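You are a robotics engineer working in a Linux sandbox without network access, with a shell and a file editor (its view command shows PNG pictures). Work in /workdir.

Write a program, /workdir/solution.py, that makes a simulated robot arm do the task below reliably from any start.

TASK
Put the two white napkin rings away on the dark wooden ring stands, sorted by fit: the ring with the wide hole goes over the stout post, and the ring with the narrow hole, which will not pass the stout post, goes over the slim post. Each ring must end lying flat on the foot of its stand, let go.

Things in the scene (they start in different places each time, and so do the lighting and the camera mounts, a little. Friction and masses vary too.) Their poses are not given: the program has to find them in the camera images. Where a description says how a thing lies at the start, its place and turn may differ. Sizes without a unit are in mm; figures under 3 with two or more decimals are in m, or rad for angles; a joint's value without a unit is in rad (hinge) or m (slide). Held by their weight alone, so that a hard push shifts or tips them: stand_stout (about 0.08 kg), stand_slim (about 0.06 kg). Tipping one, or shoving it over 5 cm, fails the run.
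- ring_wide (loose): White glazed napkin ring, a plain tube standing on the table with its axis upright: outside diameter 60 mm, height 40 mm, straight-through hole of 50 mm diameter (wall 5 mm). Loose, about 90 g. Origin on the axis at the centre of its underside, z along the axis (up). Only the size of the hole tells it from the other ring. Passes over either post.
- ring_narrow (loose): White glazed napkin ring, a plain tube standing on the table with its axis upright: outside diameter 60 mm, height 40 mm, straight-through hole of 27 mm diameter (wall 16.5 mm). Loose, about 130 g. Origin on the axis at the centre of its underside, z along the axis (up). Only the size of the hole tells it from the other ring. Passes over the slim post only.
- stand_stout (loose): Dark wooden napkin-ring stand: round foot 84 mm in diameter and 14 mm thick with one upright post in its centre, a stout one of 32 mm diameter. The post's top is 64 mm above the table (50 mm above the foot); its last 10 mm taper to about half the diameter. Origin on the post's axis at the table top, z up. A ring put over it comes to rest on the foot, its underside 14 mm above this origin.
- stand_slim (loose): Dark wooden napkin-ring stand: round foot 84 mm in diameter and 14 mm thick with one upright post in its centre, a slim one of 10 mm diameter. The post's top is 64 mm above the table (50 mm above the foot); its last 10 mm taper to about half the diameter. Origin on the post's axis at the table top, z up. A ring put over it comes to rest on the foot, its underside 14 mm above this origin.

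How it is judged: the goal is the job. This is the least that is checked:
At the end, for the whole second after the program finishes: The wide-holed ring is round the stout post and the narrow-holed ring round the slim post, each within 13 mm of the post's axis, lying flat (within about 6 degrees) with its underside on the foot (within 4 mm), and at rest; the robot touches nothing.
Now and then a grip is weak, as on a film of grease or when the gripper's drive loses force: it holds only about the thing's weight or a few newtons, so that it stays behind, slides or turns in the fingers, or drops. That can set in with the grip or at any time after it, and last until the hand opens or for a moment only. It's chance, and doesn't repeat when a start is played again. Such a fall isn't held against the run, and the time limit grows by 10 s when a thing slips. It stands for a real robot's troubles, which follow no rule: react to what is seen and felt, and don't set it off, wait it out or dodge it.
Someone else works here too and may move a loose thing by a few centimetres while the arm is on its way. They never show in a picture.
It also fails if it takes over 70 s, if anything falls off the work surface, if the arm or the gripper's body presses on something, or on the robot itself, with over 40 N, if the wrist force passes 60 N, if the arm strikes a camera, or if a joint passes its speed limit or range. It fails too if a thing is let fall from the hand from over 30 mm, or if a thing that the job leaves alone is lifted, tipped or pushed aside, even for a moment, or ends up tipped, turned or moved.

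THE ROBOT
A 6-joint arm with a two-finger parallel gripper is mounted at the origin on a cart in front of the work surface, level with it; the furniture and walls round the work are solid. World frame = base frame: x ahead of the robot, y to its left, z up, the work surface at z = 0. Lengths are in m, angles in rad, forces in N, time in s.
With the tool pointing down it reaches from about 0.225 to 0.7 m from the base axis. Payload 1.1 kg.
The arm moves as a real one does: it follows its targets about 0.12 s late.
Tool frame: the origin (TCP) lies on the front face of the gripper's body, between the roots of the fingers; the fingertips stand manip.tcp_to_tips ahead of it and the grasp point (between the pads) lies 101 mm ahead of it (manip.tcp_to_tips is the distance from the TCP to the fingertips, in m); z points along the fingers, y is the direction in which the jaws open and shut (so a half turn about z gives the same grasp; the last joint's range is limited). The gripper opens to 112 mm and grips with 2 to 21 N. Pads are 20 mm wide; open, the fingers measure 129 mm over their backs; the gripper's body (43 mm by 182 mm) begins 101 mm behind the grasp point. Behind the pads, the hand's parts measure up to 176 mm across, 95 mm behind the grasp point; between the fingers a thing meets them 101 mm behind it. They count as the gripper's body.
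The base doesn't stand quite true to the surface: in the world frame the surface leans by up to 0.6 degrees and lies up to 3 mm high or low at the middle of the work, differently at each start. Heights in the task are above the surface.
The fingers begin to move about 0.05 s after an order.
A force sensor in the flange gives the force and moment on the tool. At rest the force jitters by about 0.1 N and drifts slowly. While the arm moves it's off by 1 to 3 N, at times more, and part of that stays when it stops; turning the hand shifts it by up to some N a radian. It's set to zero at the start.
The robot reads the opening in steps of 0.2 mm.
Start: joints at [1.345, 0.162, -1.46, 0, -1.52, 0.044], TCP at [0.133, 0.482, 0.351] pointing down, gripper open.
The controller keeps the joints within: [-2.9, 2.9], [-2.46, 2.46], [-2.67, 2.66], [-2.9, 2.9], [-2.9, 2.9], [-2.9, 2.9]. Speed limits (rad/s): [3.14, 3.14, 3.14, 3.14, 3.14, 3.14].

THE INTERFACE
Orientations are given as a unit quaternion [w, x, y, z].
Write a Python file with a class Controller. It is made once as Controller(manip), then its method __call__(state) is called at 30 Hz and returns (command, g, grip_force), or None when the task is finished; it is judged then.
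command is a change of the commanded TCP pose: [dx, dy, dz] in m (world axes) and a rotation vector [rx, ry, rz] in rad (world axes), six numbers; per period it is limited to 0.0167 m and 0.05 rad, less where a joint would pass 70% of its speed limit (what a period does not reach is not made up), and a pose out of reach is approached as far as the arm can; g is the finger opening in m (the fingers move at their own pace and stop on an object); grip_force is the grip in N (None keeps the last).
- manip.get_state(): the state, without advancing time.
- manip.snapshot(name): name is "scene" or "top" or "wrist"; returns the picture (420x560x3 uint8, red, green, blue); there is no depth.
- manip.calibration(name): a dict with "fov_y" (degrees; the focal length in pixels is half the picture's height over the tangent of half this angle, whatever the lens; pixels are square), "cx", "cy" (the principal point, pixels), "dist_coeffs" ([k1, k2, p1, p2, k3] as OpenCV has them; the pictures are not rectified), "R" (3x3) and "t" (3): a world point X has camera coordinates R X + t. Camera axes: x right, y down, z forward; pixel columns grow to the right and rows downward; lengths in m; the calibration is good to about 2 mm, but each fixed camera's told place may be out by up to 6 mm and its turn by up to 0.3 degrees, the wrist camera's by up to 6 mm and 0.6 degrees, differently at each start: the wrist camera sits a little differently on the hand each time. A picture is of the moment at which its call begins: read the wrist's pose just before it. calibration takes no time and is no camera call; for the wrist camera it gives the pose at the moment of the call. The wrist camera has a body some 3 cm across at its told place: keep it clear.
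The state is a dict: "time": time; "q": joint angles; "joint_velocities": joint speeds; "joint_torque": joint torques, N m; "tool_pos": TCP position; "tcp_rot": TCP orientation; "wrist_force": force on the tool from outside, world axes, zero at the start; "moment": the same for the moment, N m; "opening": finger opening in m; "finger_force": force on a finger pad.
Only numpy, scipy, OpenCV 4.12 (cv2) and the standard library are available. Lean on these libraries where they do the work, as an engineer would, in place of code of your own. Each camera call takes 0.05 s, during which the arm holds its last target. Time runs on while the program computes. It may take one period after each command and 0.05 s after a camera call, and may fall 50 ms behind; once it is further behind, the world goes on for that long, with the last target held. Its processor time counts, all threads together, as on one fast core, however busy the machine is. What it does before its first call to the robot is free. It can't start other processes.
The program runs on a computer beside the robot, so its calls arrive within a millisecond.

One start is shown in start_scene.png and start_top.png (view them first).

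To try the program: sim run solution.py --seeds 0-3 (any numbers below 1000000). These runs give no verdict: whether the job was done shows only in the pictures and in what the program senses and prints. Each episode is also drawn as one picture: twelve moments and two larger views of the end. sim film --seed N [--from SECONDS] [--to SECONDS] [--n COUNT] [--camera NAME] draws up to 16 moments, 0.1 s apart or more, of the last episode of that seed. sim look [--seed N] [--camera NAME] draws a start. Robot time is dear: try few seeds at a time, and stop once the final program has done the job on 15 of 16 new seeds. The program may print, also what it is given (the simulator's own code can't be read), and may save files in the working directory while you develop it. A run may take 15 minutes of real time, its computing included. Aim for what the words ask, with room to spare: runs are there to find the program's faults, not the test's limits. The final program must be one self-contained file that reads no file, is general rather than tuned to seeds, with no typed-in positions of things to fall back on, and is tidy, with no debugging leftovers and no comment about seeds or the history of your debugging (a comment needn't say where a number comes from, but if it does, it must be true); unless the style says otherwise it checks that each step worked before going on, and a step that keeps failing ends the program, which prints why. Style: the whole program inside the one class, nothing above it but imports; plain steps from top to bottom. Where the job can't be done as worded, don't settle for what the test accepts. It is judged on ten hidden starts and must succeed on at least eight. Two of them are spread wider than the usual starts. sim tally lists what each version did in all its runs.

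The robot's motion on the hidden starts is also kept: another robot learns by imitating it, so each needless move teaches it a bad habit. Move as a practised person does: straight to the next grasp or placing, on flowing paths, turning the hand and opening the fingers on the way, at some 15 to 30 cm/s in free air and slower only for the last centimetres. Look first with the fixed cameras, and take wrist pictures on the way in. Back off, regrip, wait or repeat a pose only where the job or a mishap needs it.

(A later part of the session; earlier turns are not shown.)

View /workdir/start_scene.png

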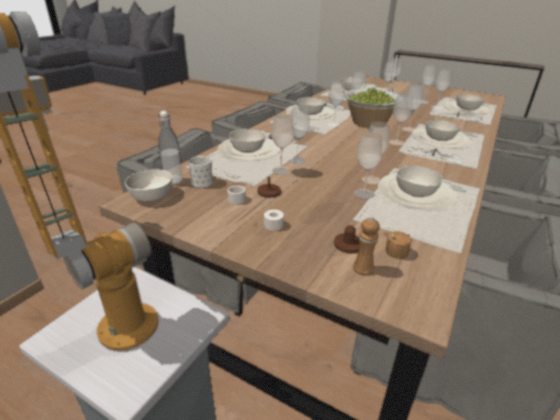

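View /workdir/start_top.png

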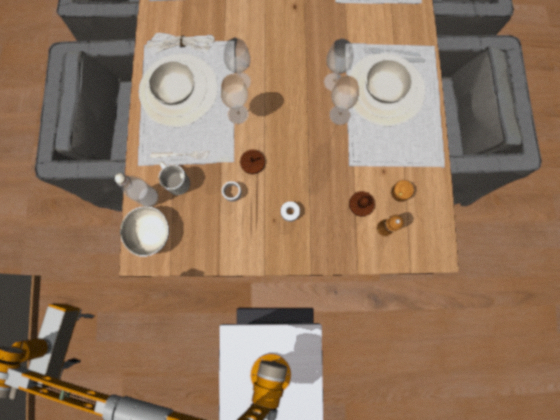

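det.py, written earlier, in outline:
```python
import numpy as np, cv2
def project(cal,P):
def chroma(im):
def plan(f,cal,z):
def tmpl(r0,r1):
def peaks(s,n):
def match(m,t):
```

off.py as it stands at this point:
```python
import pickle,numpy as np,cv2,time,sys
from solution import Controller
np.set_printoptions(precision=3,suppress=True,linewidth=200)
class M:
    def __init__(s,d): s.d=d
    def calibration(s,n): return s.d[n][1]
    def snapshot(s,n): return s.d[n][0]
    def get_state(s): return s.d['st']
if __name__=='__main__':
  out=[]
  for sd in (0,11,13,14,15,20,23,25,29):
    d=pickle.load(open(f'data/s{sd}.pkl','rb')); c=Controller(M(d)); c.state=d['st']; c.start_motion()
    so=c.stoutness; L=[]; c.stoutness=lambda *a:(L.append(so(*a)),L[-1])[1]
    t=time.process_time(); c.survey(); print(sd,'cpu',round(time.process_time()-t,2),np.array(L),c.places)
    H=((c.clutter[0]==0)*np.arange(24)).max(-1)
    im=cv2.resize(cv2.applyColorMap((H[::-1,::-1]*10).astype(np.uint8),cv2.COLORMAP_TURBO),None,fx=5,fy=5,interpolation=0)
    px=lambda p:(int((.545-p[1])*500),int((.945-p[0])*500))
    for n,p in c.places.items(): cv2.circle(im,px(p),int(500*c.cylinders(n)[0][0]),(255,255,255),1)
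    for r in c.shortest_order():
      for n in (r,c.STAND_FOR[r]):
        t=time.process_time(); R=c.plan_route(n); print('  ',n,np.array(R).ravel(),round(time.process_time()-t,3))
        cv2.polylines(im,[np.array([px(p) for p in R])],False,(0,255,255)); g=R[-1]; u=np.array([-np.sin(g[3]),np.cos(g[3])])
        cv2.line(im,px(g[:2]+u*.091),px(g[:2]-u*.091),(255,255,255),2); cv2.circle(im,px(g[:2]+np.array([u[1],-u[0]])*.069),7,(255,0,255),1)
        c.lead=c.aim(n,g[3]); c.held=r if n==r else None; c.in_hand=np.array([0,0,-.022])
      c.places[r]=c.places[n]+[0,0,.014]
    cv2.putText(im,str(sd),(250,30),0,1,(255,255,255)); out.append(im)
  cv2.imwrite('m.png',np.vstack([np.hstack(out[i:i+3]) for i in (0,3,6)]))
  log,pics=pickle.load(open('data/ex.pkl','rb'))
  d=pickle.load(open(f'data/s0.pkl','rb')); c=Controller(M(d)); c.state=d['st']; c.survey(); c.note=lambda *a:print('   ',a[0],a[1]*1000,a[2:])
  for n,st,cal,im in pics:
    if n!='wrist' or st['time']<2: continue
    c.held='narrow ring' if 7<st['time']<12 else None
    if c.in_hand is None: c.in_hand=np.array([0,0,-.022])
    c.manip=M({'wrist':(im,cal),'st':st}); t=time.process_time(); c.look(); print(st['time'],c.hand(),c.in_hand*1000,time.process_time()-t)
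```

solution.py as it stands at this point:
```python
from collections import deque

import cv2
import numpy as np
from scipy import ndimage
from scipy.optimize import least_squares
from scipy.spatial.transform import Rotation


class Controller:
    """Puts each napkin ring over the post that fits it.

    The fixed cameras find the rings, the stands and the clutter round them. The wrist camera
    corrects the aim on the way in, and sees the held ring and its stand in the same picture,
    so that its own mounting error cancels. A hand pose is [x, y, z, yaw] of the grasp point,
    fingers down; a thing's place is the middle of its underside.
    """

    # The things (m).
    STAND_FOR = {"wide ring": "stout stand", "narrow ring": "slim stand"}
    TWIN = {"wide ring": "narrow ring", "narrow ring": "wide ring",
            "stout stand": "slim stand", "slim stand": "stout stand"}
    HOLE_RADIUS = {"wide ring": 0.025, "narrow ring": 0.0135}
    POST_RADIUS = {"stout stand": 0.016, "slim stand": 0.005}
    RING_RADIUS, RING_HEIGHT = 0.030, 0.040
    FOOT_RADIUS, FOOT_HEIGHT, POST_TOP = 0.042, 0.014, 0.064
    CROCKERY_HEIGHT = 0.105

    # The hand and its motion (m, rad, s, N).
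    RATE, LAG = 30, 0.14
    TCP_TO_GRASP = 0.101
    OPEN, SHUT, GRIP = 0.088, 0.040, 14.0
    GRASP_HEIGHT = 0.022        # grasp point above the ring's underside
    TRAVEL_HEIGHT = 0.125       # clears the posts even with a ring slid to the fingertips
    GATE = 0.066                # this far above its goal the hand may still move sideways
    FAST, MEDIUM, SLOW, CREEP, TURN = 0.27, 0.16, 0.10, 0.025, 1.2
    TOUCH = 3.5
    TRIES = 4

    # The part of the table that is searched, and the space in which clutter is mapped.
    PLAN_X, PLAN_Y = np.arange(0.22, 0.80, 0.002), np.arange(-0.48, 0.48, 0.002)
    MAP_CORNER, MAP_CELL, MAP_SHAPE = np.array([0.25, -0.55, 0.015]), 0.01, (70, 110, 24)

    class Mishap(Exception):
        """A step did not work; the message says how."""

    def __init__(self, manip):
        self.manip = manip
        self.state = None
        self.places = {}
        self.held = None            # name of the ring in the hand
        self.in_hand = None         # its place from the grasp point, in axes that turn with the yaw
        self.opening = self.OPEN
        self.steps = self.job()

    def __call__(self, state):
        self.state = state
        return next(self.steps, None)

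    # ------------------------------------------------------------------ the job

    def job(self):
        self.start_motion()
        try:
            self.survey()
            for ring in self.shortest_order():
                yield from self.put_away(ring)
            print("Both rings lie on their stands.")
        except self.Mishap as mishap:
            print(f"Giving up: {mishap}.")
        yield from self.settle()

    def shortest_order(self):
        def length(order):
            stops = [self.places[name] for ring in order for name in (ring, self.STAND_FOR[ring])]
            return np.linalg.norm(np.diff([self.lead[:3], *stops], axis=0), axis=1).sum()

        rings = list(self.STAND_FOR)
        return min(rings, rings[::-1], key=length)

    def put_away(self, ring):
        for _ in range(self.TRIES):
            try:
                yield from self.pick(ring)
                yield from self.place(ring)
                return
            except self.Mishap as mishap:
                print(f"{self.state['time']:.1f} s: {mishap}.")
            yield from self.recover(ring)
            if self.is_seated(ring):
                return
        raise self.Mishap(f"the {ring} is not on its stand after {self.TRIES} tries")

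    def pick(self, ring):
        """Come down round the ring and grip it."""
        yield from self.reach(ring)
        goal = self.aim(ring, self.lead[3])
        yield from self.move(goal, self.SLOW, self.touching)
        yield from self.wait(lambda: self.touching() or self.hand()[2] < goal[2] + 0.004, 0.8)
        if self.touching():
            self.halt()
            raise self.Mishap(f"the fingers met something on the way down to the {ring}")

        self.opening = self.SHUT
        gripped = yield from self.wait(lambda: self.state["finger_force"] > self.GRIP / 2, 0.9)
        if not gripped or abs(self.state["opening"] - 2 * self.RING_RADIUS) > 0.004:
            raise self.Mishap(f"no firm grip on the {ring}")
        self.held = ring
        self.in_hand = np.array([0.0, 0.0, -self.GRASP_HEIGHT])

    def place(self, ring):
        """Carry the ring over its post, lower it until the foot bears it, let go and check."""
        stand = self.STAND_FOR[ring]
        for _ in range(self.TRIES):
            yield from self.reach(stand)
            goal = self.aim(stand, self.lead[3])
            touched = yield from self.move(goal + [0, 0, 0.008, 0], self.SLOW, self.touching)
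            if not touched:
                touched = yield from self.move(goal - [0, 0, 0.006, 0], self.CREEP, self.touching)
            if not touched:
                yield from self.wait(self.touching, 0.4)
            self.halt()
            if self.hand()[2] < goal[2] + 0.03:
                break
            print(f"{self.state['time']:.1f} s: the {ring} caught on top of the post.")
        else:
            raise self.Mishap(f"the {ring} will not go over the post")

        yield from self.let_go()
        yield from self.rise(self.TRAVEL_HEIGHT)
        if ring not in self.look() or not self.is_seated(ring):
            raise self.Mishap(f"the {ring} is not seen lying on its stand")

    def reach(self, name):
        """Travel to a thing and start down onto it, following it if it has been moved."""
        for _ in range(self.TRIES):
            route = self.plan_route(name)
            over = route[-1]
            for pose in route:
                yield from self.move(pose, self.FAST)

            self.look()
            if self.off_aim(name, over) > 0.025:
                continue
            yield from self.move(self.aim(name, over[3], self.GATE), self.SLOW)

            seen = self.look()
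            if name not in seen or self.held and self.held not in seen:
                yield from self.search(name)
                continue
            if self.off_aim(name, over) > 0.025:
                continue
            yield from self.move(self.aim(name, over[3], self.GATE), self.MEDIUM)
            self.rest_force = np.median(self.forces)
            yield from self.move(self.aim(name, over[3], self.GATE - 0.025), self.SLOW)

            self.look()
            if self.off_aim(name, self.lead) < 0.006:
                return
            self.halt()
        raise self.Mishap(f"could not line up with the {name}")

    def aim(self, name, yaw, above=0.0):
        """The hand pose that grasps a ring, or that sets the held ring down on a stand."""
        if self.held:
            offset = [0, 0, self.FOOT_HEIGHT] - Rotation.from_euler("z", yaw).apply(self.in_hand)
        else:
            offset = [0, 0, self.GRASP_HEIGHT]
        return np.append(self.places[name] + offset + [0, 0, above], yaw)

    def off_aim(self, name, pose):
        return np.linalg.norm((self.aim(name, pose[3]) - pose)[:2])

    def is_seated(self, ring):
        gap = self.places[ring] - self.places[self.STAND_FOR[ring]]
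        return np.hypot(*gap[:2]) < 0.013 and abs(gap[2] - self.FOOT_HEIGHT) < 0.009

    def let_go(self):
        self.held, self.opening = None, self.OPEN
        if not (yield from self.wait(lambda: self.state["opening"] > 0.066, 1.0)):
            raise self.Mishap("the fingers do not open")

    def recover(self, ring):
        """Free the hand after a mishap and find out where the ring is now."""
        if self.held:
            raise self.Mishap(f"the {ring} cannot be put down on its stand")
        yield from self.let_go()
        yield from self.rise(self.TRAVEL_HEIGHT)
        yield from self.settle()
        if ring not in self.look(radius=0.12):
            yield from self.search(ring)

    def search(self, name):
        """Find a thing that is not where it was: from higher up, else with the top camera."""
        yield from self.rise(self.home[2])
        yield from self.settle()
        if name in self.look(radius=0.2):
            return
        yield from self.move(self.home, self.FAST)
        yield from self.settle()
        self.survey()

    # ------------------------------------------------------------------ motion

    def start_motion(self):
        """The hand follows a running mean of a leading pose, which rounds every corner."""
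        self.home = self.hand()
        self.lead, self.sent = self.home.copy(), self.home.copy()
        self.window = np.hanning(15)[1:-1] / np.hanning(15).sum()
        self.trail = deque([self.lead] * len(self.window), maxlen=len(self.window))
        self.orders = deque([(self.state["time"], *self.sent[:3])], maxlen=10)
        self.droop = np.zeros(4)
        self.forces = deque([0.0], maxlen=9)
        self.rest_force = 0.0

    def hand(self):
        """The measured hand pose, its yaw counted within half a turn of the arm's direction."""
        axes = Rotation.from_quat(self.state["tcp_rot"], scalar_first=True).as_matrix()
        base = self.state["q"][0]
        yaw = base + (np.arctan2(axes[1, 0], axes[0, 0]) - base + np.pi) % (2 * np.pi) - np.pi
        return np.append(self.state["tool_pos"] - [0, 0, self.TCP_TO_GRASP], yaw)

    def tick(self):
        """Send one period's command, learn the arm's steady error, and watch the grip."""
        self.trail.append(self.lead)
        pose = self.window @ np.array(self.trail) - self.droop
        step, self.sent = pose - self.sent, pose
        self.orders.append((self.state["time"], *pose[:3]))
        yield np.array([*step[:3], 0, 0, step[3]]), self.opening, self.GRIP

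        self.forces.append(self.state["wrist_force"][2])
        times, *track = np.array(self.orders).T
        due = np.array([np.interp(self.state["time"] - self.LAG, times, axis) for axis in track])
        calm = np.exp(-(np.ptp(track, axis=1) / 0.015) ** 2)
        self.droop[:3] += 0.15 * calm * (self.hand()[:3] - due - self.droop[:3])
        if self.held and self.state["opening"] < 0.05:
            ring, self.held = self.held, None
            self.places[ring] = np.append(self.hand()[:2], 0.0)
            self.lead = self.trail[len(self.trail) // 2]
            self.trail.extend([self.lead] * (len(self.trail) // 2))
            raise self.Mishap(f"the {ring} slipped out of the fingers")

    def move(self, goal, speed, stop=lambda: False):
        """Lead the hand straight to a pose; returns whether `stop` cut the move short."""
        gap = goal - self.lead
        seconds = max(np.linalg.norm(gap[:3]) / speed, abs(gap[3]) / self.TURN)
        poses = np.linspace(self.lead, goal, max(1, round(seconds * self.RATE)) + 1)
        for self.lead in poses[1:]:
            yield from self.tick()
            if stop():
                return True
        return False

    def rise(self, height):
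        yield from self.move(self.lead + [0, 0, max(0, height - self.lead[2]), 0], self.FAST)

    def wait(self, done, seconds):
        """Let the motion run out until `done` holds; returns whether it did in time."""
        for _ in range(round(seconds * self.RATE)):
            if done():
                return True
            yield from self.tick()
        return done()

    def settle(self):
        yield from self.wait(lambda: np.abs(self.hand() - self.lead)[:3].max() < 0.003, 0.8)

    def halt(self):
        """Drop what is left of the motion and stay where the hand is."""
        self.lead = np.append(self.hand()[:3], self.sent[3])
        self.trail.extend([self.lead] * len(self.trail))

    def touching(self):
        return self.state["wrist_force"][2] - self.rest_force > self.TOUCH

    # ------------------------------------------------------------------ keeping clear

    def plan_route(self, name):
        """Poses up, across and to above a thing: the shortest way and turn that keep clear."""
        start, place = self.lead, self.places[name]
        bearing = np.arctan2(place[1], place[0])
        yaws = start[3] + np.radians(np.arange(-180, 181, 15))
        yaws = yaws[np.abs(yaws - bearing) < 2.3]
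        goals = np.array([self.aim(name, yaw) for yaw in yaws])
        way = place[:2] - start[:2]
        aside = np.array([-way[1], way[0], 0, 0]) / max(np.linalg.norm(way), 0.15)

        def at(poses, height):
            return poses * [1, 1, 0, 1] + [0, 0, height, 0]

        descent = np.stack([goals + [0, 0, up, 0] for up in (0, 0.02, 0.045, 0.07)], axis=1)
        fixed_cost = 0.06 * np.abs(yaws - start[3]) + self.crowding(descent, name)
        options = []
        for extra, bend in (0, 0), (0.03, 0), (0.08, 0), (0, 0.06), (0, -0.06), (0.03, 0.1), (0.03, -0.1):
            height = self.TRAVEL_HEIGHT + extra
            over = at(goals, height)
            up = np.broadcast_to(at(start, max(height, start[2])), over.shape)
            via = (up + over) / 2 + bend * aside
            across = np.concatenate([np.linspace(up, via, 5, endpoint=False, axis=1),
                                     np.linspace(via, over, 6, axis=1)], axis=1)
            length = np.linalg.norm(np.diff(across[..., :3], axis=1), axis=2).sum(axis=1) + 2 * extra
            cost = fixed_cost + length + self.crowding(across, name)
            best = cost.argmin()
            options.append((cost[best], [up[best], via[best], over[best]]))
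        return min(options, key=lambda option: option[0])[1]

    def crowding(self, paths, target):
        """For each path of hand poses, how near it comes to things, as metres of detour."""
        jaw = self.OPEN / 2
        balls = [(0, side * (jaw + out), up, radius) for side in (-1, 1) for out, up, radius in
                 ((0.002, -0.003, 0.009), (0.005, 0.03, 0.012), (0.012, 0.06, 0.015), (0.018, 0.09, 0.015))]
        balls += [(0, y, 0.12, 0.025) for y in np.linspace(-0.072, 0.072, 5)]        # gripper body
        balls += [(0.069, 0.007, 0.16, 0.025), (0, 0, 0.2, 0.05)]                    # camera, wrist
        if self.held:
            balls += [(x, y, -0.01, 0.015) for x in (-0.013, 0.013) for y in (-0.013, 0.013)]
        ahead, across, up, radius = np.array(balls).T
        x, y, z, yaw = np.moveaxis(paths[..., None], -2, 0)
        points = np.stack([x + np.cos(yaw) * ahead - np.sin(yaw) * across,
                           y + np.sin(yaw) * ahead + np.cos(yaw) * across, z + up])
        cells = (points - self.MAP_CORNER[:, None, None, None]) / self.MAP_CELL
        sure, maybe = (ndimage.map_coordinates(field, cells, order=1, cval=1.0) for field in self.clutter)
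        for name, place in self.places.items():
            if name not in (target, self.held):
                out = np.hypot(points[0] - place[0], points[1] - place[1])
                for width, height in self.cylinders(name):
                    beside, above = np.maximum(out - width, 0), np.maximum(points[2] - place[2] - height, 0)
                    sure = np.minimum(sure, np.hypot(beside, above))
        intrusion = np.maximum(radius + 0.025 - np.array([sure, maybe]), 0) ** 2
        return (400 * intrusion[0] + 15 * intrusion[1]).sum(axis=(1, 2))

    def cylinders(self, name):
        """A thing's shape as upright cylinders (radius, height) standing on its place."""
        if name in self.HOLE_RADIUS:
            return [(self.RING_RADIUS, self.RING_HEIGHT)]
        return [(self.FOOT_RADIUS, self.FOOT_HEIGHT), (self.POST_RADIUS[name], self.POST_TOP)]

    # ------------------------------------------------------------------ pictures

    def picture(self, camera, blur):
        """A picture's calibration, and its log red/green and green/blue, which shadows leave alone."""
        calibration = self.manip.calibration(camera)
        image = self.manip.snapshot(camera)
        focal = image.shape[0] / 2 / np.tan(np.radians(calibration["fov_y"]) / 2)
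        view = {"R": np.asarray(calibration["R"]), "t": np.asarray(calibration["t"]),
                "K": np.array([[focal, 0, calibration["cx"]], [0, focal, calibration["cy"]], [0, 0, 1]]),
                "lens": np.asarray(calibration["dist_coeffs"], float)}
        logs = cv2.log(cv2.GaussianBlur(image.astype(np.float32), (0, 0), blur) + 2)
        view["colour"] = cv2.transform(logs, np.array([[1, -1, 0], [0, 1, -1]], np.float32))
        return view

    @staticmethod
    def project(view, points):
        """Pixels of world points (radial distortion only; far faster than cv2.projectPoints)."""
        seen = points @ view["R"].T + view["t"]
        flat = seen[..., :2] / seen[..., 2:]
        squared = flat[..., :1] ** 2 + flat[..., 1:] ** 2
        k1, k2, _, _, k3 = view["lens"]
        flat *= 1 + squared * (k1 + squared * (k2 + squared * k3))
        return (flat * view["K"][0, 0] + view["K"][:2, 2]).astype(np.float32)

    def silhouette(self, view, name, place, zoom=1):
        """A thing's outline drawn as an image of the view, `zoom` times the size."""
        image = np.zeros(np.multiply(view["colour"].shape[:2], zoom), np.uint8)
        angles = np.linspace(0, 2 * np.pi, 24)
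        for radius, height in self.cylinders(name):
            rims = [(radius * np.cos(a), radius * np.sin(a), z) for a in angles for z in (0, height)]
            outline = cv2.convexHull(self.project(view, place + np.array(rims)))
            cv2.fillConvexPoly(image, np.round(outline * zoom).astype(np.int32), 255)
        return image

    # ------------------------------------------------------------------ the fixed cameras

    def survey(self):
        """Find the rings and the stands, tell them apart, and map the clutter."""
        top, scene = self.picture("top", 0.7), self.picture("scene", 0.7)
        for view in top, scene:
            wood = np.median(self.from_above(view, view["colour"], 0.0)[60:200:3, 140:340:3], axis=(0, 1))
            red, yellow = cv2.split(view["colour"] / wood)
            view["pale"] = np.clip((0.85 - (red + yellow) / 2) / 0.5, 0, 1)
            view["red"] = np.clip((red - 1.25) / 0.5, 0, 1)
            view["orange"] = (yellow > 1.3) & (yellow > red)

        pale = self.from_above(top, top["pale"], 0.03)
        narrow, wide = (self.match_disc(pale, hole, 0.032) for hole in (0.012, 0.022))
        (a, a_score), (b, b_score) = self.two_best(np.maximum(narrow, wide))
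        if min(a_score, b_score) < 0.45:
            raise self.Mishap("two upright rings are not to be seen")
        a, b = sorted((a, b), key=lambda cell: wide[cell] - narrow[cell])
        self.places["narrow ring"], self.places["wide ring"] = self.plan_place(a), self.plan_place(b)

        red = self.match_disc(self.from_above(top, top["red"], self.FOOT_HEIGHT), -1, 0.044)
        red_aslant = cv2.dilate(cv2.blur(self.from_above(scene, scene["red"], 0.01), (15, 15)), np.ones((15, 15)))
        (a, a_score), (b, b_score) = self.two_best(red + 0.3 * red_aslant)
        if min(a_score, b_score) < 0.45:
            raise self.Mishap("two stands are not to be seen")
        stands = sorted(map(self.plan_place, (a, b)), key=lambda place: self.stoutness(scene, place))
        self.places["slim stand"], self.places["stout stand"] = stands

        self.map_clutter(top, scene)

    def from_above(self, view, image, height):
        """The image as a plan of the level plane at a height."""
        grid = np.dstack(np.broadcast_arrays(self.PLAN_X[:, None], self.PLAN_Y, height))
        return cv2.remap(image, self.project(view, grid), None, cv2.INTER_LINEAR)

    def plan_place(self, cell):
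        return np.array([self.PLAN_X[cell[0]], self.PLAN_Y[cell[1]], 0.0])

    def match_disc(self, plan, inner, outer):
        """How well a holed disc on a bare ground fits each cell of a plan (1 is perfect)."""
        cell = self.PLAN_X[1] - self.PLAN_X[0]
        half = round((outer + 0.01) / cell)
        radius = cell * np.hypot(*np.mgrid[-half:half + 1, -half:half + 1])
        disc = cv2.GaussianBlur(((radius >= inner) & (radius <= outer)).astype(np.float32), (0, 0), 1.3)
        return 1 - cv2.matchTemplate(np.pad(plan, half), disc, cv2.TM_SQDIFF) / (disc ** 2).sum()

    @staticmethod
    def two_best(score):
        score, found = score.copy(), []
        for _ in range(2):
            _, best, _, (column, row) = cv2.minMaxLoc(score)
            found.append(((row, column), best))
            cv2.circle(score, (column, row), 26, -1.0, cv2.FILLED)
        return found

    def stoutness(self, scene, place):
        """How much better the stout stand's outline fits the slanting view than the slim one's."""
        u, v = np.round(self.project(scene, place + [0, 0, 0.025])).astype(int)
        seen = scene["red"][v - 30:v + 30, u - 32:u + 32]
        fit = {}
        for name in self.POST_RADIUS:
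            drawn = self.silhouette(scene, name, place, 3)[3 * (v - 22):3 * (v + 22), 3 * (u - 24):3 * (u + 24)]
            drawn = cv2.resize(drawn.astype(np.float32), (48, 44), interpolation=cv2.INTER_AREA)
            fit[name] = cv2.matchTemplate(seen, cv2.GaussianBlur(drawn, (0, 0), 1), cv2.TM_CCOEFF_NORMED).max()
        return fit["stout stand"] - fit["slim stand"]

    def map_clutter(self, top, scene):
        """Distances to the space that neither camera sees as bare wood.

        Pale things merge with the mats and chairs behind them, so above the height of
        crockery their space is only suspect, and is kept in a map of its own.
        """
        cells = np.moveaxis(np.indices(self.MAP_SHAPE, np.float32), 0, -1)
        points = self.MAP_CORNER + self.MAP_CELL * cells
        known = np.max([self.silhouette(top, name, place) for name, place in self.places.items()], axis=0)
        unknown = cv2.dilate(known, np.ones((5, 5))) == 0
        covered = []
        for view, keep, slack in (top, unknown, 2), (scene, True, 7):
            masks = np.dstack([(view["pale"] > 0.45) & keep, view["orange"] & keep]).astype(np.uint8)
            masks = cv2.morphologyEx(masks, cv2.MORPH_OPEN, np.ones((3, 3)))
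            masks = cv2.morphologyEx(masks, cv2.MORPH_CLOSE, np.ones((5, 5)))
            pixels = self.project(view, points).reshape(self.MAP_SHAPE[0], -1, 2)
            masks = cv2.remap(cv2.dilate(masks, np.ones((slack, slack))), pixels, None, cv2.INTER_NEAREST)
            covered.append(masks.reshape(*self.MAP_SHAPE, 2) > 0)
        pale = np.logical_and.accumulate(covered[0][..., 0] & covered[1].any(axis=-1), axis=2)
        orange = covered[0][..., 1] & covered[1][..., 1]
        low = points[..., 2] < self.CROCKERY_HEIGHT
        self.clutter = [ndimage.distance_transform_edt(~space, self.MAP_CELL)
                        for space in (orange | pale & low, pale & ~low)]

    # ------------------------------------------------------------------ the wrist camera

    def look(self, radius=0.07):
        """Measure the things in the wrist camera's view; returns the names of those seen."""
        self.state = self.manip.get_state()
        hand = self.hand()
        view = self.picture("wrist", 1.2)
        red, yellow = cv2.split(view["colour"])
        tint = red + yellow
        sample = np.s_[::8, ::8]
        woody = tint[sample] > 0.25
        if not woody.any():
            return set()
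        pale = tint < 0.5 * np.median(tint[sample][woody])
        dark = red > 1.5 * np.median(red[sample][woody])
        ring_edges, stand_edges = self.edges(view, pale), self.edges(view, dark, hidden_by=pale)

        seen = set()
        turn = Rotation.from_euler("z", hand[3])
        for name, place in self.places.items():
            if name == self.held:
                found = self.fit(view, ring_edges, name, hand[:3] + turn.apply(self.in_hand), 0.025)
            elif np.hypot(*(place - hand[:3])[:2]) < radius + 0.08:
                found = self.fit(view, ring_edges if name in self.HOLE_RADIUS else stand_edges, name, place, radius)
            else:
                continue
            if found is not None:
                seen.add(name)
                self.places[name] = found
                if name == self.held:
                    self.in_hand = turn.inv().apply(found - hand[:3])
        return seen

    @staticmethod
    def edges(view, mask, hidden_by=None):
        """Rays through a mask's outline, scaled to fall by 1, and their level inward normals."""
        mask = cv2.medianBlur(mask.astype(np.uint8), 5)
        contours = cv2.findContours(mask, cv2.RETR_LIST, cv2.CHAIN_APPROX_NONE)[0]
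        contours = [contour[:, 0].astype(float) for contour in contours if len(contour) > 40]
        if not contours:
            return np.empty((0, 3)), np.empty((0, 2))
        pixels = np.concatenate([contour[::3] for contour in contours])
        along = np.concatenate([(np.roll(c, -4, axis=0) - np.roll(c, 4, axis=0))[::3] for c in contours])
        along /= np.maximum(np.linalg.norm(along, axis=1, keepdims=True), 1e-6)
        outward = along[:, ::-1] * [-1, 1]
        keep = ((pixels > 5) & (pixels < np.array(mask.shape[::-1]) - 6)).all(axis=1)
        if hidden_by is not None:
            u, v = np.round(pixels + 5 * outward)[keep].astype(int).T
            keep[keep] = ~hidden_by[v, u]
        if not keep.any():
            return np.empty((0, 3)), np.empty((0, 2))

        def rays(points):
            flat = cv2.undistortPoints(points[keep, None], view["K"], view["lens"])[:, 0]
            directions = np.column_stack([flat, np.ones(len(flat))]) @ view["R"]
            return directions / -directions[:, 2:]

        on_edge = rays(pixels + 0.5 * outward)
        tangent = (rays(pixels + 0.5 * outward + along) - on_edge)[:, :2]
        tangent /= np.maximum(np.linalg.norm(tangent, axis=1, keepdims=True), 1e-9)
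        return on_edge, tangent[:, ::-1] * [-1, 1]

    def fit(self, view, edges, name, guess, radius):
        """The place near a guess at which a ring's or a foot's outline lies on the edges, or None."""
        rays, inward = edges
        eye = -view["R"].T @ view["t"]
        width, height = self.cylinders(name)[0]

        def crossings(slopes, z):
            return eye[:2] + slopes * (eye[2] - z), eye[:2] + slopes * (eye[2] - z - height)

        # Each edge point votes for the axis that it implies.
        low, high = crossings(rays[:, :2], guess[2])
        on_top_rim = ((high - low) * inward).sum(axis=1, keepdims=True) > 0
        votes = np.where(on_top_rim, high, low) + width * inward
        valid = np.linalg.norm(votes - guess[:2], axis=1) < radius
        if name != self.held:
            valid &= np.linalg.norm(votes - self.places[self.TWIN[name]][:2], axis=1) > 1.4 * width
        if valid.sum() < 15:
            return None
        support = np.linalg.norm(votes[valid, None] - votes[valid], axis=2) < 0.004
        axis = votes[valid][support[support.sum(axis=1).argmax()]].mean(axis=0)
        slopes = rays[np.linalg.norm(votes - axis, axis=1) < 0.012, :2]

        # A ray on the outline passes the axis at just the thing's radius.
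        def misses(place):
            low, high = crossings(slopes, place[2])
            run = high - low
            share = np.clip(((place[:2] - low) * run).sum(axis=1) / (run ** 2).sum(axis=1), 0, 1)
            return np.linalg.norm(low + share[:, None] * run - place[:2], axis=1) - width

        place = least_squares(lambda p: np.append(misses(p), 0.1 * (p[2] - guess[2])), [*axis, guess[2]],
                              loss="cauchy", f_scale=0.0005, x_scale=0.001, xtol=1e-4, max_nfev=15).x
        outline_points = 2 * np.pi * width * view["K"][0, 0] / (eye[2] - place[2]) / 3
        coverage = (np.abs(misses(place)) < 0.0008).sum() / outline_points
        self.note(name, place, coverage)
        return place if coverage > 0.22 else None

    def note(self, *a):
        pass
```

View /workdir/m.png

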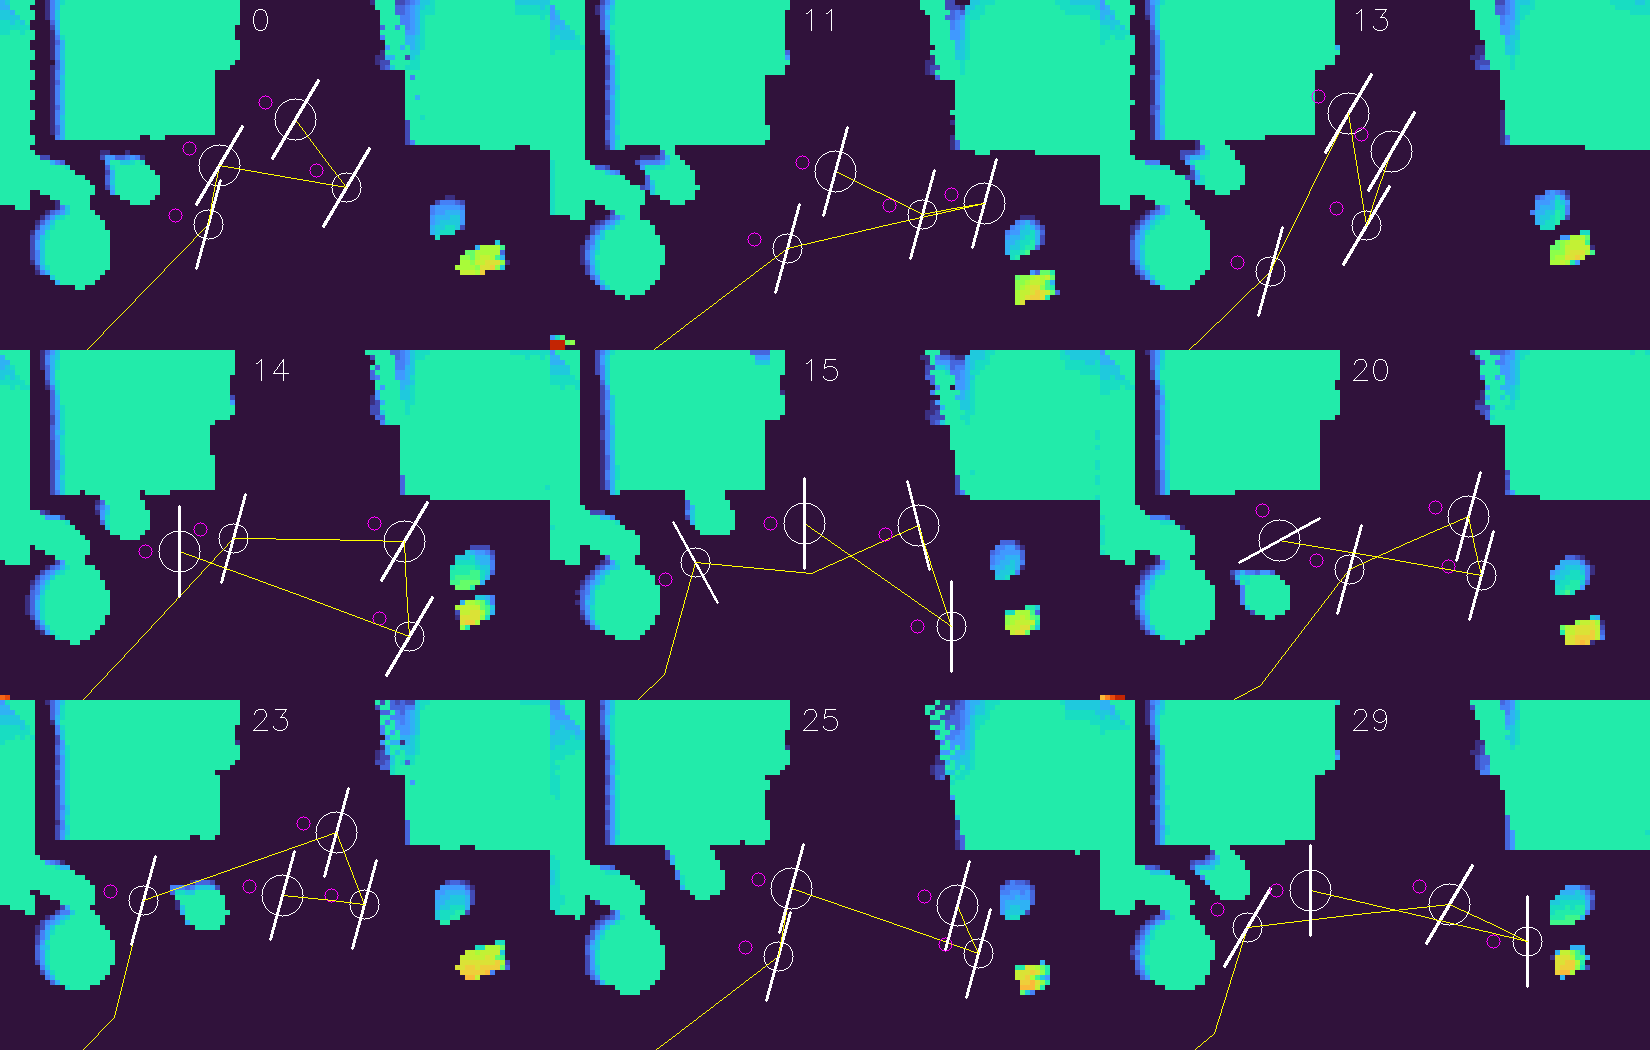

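```bash
cd /workdir; for s in $(seq 31 70); do for c in top scene; do cp $(sim look --seed $s --camera $c | cut -d' ' -f2) data/${c}_$s.png; done; done
cat > reg.py <<'E'
import pickle,cv2,numpy as np
from det import chroma
d0=pickle.load(open('data/s0.pkl','rb')); out={}
sift=cv2.SIFT_create(contrastThreshold=.01)
for s in range(1,71):
    d={'st':d0['st']}
    for n in('top','scene'):
        ref,cal=d0[n]; im=cv2.imread(f'data/{n}_{s}.png')[...,::-1].copy()
        f=lambda i:cv2.GaussianBlur(np.clip(chroma(i).sum(-1),0,.6),(0,0),2)
        m=np.zeros((420,560),np.uint8)
        cv2.fillPoly(m,[np.array([[130,10],[440,10],[455,285],[115,285]] if n=='top' else [[90,215],[330,80],[500,100],[440,335]])],255)
        a,b=f(ref),f(im); sh=cv2.phaseCorrelate(a,b)[0]
        W=np.array([[1,0,sh[0]],[0,1,sh[1]]],np.float32)
        _,W=cv2.findTransformECC(a,b,W,cv2.MOTION_AFFINE,(3,60,1e-5),m,5)
        d[n]=(cv2.warpAffine(im,W,(560,420),flags=cv2.INTER_CUBIC|cv2.WARP_INVERSE_MAP,borderMode=cv2.BORDER_REPLICATE),cal)
    out[s]=d
pickle.dump(out,open('data/reg.pkl','wb'))
E
python3 reg.py
python3 - <<'E'
s=open('solution.py').read()
s=s.replace('''        seen = scene["red"][v - 30:v + 30, u - 32:u + 32]
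''','''        seen = np.maximum(scene["colour"][..., 0], scene["wood"][0])[v - 30:v + 30, u - 32:u + 32]
''')
s=s.replace('''            drawn = cv2.resize(drawn.astype(np.float32), (48, 44), interpolation=cv2.INTER_AREA)
            fit[name] = cv2.matchTemplate(seen, cv2.GaussianBlur(drawn, (0, 0), 1), cv2.TM_CCOEFF_NORMED).max()
''','''            cover = cv2.resize(drawn / np.float32(255), (48, 44), interpolation=cv2.INTER_AREA)
            cover = cv2.GaussianBlur(cover, (0, 0), 1.3)
            tint = cover / (3 - 2 * cover)      # in a blurred pixel the brighter table outweighs the stand
            fit[name] = cv2.matchTemplate(seen, tint, cv2.TM_CCOEFF_NORMED).max()
''')
s=s.replace('''            red, yellow = cv2.split(view["colour"] / wood)
''','''            red, yellow = cv2.split(view["colour"] / wood)
            view["wood"] = wood
''')
s=s.replace('''self.state["tool_pos"] - [0, 0, self.TCP_TO_GRASP]''','''self.state["tool_pos"] + self.TCP_TO_GRASP * axes[:, 2]''')
s=s.replace("15 * intrusion[1])","15 * (up > 0.08) * intrusion[1])")
open('solution.py','w').write(s)
E
cat > off2.py <<'E'
from off import *
D=pickle.load(open('data/reg.pkl','rb')); tiles=[]
for sd,d in D.items():
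    c=Controller(M(d)); c.state=d['st']; c.start_motion()
    so=c.stoutness; L=[]; V=[]; c.stoutness=lambda *a:(V.append(a[0]),L.append(so(*a)),L[-1])[2]
    tb=c.two_best; S=[]
    def two(sc):
        r=tb(sc); s2=sc.copy()
        for (i,j),_ in r: cv2.circle(s2,(j,i),26,-1,-1)
        S.extend([r[1][1],s2.max()]); return r
    c.two_best=two
    try: c.survey()
    except Exception as e: print(sd,e,S); continue
    H=((c.clutter[0]==0)*np.arange(24))[8:,:35].max()
    print(sd,np.sort(L),np.array(S),'mill top',H+1.5)
    t=[]
    for n in('slim stand','stout stand','narrow ring','wide ring'):
        k='scene' if 'stand' in n else 'top'; v=c.picture(k,1); u,w=c.project(v,c.places[n]+[0,0,.025]).round().astype(int)
        t.append(cv2.resize(d[k][0][w-20:w+20,u-20:u+20,::-1],(80,80)))
    t=np.hstack(t+[np.zeros((80,10,3),np.uint8)]); cv2.putText(t,str(sd),(0,12),0,.45,(255,255,0)); tiles.append(t)
while len(tiles)%5: tiles.append(tiles[0]*0)
cv2.imwrite('m.png',np.vstack([np.hstack(tiles[i:i+5]) for i in range(0,len(tiles),5)]))
E
python3 off2.py
```

View /workdir/m.png

```text
Traceback (most recent call last):
  File "/workdir/reg.py", line 14, in <module>
    _,W=cv2.findTransformECC(a,b,W,cv2.MOTION_AFFINE,(3,60,1e-5),m,5)
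        ~~~~~~~~~~~~~~~~~~~~^^^^^^^^^^^^^^^^^^^^^^^^^^^^^^^^^^^^^^^^^
cv2.error: OpenCV(4.12.0) /io/opencv/modules/video/src/ecc.cpp:574: error: (-7:Iterations do not converge) NaN encountered. in function 'findTransformECC'

Traceback (most recent call last):
  File "/workdir/off2.py", line 2, in <module>
    D=pickle.load(open('data/reg.pkl','rb')); tiles=[]
                  ~~~~^^^^^^^^^^^^^^^^^^^^^
FileNotFoundError: [Errno 2] No such file or directory: 'data/reg.pkl'
```

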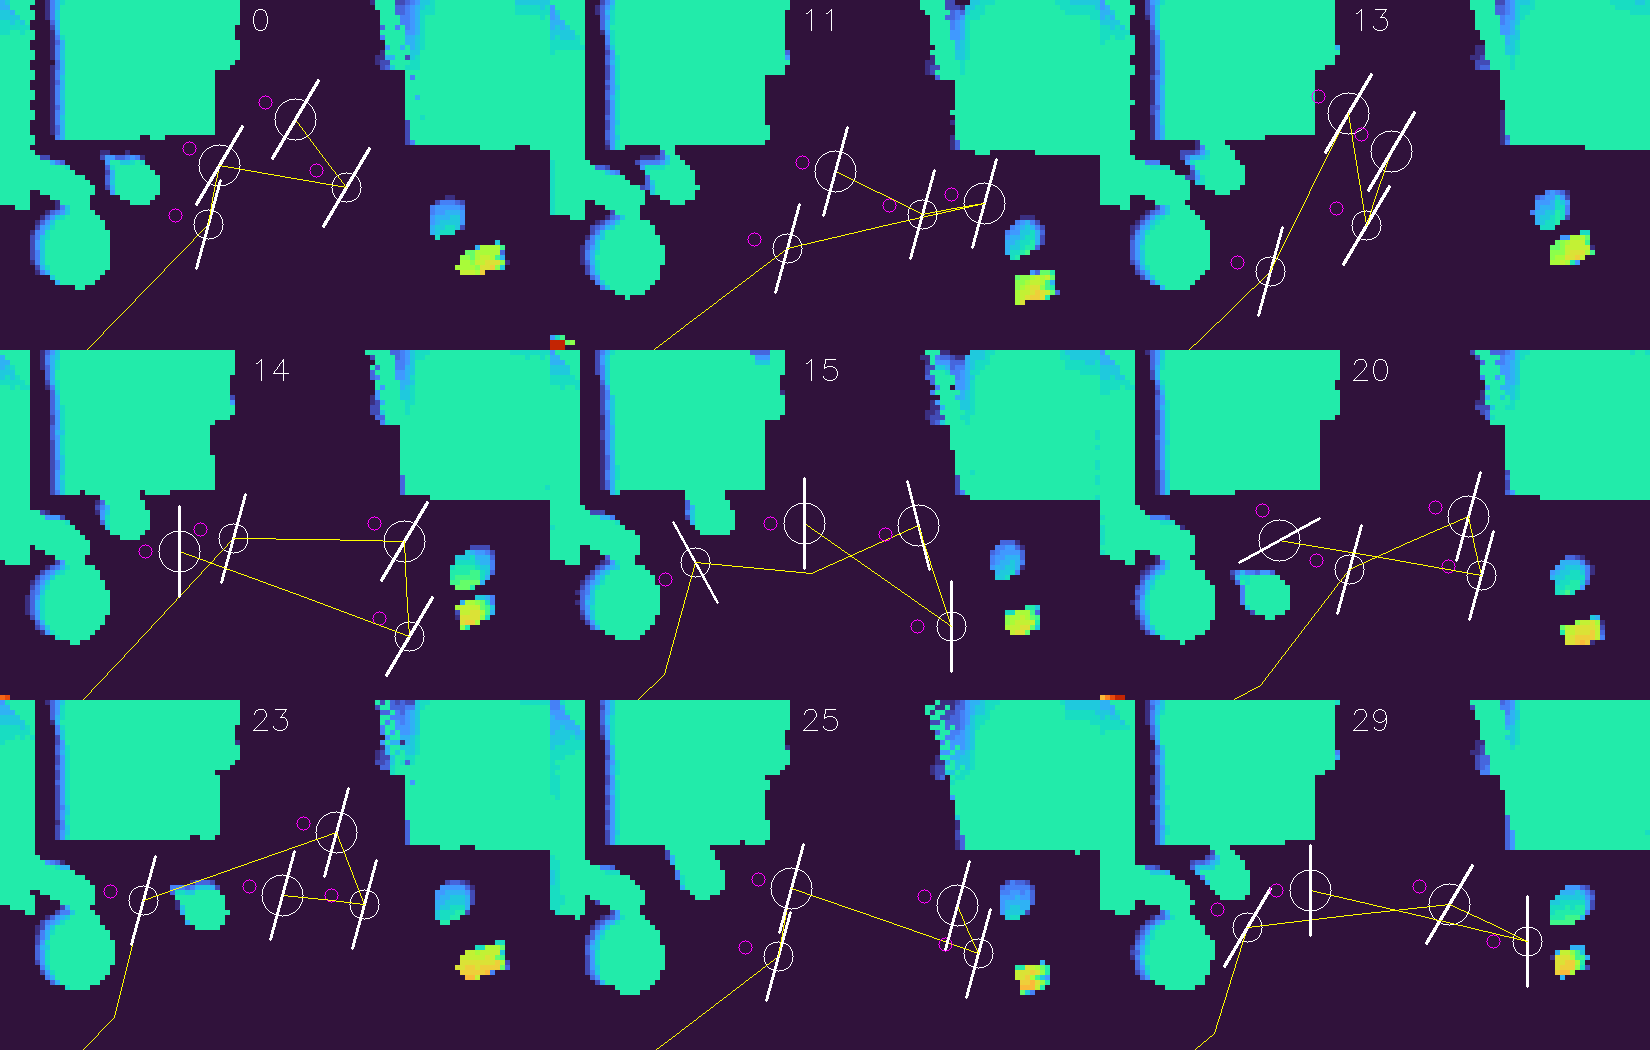

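```bash
cd /workdir; cat > reg.py <<'E'
import pickle,cv2,numpy as np
d0=pickle.load(open('data/s0.pkl','rb')); out={}
sift=cv2.SIFT_create(contrastThreshold=.01)
for s in range(1,71):
    d={'st':d0['st']}
    for n in('top','scene'):
        ref,cal=d0[n]; im=cv2.imread(f'data/{n}_{s}.png')[...,::-1].copy()
        m=np.zeros((420,560),np.uint8)
        cv2.fillPoly(m,[np.array([[130,10],[440,10],[465,285],[110,285]] if n=='top' else [[90,215],[330,80],[500,100],[440,345]])],255)
        k0,f0=sift.detectAndCompute(ref,m); k1,f1=sift.detectAndCompute(im,None)
        ms=[a for a,b in cv2.BFMatcher().knnMatch(f0,f1,k=2) if a.distance<.85*b.distance]
        W,inl=cv2.estimateAffinePartial2D(np.float32([k0[a.queryIdx].pt for a in ms]),np.float32([k1[a.trainIdx].pt for a in ms]),ransacReprojThreshold=2.5)
        if inl.sum()<15: print(s,n,inl.sum())
        d[n]=(cv2.warpAffine(im,W,(560,420),flags=cv2.INTER_CUBIC|cv2.WARP_INVERSE_MAP,borderMode=cv2.BORDER_REPLICATE),cal)
    out[s]=d
pickle.dump(out,open('data/reg.pkl','wb'))
E
python3 reg.py; python3 off2.py
```

View /workdir/m.png

```text
1 [-0.096  0.013] [0.878 0.233 1.212 0.503] mill top 15.5
2 [-0.097  0.015] [0.732 0.242 1.232 0.597] mill top 16.5
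3 [-0.09 -0.  ] [0.918 0.214 1.236 0.653] mill top 16.5
4 [-0.099 -0.009] [0.796 0.258 1.226 0.625] mill top 15.5
5 [-0.078 -0.012] [0.915 0.261 1.221 0.555] mill top 16.5
6 [-0.098  0.007] [0.925 0.232 1.106 0.602] mill top 17.5
7 [-0.099 -0.014] [0.91  0.247 1.23  0.637] mill top 17.5
8 [-0.093 -0.022] [0.843 0.551 1.212 0.424] mill top 16.5
9 [-0.092  0.011] [0.848 0.241 1.237 0.594] mill top 16.5
10 [-0.094  0.022] [0.733 0.217 1.15  0.42 ] mill top 16.5
11 [-0.09  -0.006] [0.781 0.224 1.231 0.601] mill top 16.5
12 [-0.084 -0.042] [0.818 0.239 1.105 0.718] mill top 15.5
13 [-0.028 -0.003] [0.868 0.208 1.222 0.556] mill top 16.5
14 [-0.081 -0.022] [0.775 0.207 1.045 0.529] mill top 16.5
15 [-0.096  0.021] [0.868 0.243 1.226 0.526] mill top 17.5
16 [-0.09  -0.026] [0.878 0.239 1.234 0.614] mill top 16.5
17 [-0.09   0.005] [0.777 0.252 1.168 0.303] mill top 16.5
18 [-0.081 -0.008] [0.736 0.224 1.182 0.455] mill top 15.5
19 [-0.084 -0.   ] [0.881 0.221 1.208 0.61 ] mill top 16.5
20 [-0.064  0.032] [0.773 0.17  1.225 0.537] mill top 17.5
21 [-0.073 -0.008] [0.824 0.218 1.084 0.673] mill top 17.5
22 [-0.103  0.005] [0.877 0.251 1.19  0.489] mill top 16.5
23 [-0.092  0.021] [0.79  0.241 1.227 0.467] mill top 17.5
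24 [-0.08  -0.004] [0.886 0.327 1.233 0.65 ] mill top 16.5
25 [-0.078  0.006] [0.819 0.215 1.101 0.411] mill top 18.5
26 [-0.102  0.005] [0.755 0.199 1.165 0.557] mill top 16.5
27 [-0.086  0.005] [0.806 0.237 1.249 0.62 ] mill top 16.5
28 [-0.093 -0.017] [0.716 0.218 1.092 0.753] mill top 17.5
29 [-0.08   0.004] [0.825 0.226 1.187 0.523] mill top 14.5
30 [-0.07   0.008] [0.721 0.173 1.267 0.691] mill top 16.5
31 [-0.107 -0.007] [0.794 0.235 1.142 0.557] mill top 16.5
32 [-0.097 -0.001] [0.929 0.258 1.228 0.771] mill top 17.5
33 [-0.085  0.01 ] [0.781 0.235 1.263 0.784] mill top 17.5
34 [-0.097 -0.08 ] [0.906 0.24  0.871 0.291] mill top 16.5
35 [-0.08   0.001] [0.887 0.229 1.07  0.451] mill top 17.5
36 [-0.08  -0.008] [0.829 0.241 1.222 0.428] mill top 17.5
37 [-0.09   0.004] [0.852 0.246 1.189 0.673] mill top 15.5
38 [-0.09  -0.001] [0.856 0.236 1.238 0.573] mill top 15.5
39 [-0.098 -0.002] [0.869 0.227 1.212 0.514] mill top 16.5
40 [-0.102  0.013] [0.878 0.216 1.21  0.583] mill top 16.5
41 [-0.075  0.023] [0.715 0.316 0.503 0.453] mill top 16.5
42 [-0.097  0.004] [0.802 0.224 1.227 0.598] mill top 16.5
43 [-0.079 -0.008] [0.833 0.422 1.127 0.421] mill top 16.5
44 [-0.101  0.008] [0.907 0.215 1.23  0.505] mill top 16.5
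45 [-0.088  0.001] [0.701 0.239 1.25  0.574] mill top 16.5
46 [-0.105  0.009] [0.867 0.224 1.152 0.537] mill top 15.5
47 [-0.086  0.034] [0.762 0.22  1.062 0.767] mill top 15.5
48 [-0.078 -0.05 ] [0.888 0.25  1.025 0.443] mill top 15.5
49 [-0.08  -0.018] [0.728 0.199 1.197 0.451] mill top 15.5
50 [-0.093 -0.021] [0.702 0.233 1.203 0.426] mill top 17.5
51 [-0.099  0.015] [0.887 0.252 1.225 0.471] mill top 16.5
52 [-0.094  0.019] [0.84  0.205 1.253 0.636] mill top 16.5
53 [-0.091  0.018] [0.916 0.204 1.243 0.622] mill top 14.5
54 [-0.1   0.01] [0.874 0.241 1.19  0.493] mill top 15.5
55 [-0.084 -0.034] [0.777 0.226 0.998 0.484] mill top 15.5
56 [-0.082  0.002] [0.72  0.221 1.226 0.61 ] mill top 16.5
57 [-0.084  0.071] [0.746 0.214 1.274 0.754] mill top 16.5
58 [-0.079  0.01 ] [0.92  0.213 1.154 0.428] mill top 17.5
59 [-0.099  0.014] [0.903 0.23  1.246 0.743] mill top 17.5
60 [-0.101  0.005] [0.771 0.221 1.202 0.574] mill top 16.5
61 [-0.094  0.018] [0.86  0.27  1.244 0.776] mill top 16.5
62 [-0.076 -0.005] [0.893 0.237 1.246 0.706] mill top 16.5
63 [-0.08   0.008] [0.805 0.221 1.201 0.446] mill top 15.5
64 [-0.094  0.019] [0.873 0.291 1.229 0.74 ] mill top 18.5
65 [-0.078  0.011] [0.882 0.172 1.232 0.63 ] mill top 16.5
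66 [-0.079  0.012] [0.895 0.245 1.176 0.549] mill top 15.5
67 [-0.085 -0.004] [0.793 0.239 1.245 0.491] mill top 18.5
68 [-0.098  0.006] [0.762 0.207 1.154 0.499] mill top 15.5
69 [-0.082 -0.019] [0.786 0.206 1.109 0.545] mill top 17.5
70 [-0.079  0.014] [0.71  0.263 1.194 0.616] mill top 18.5
```

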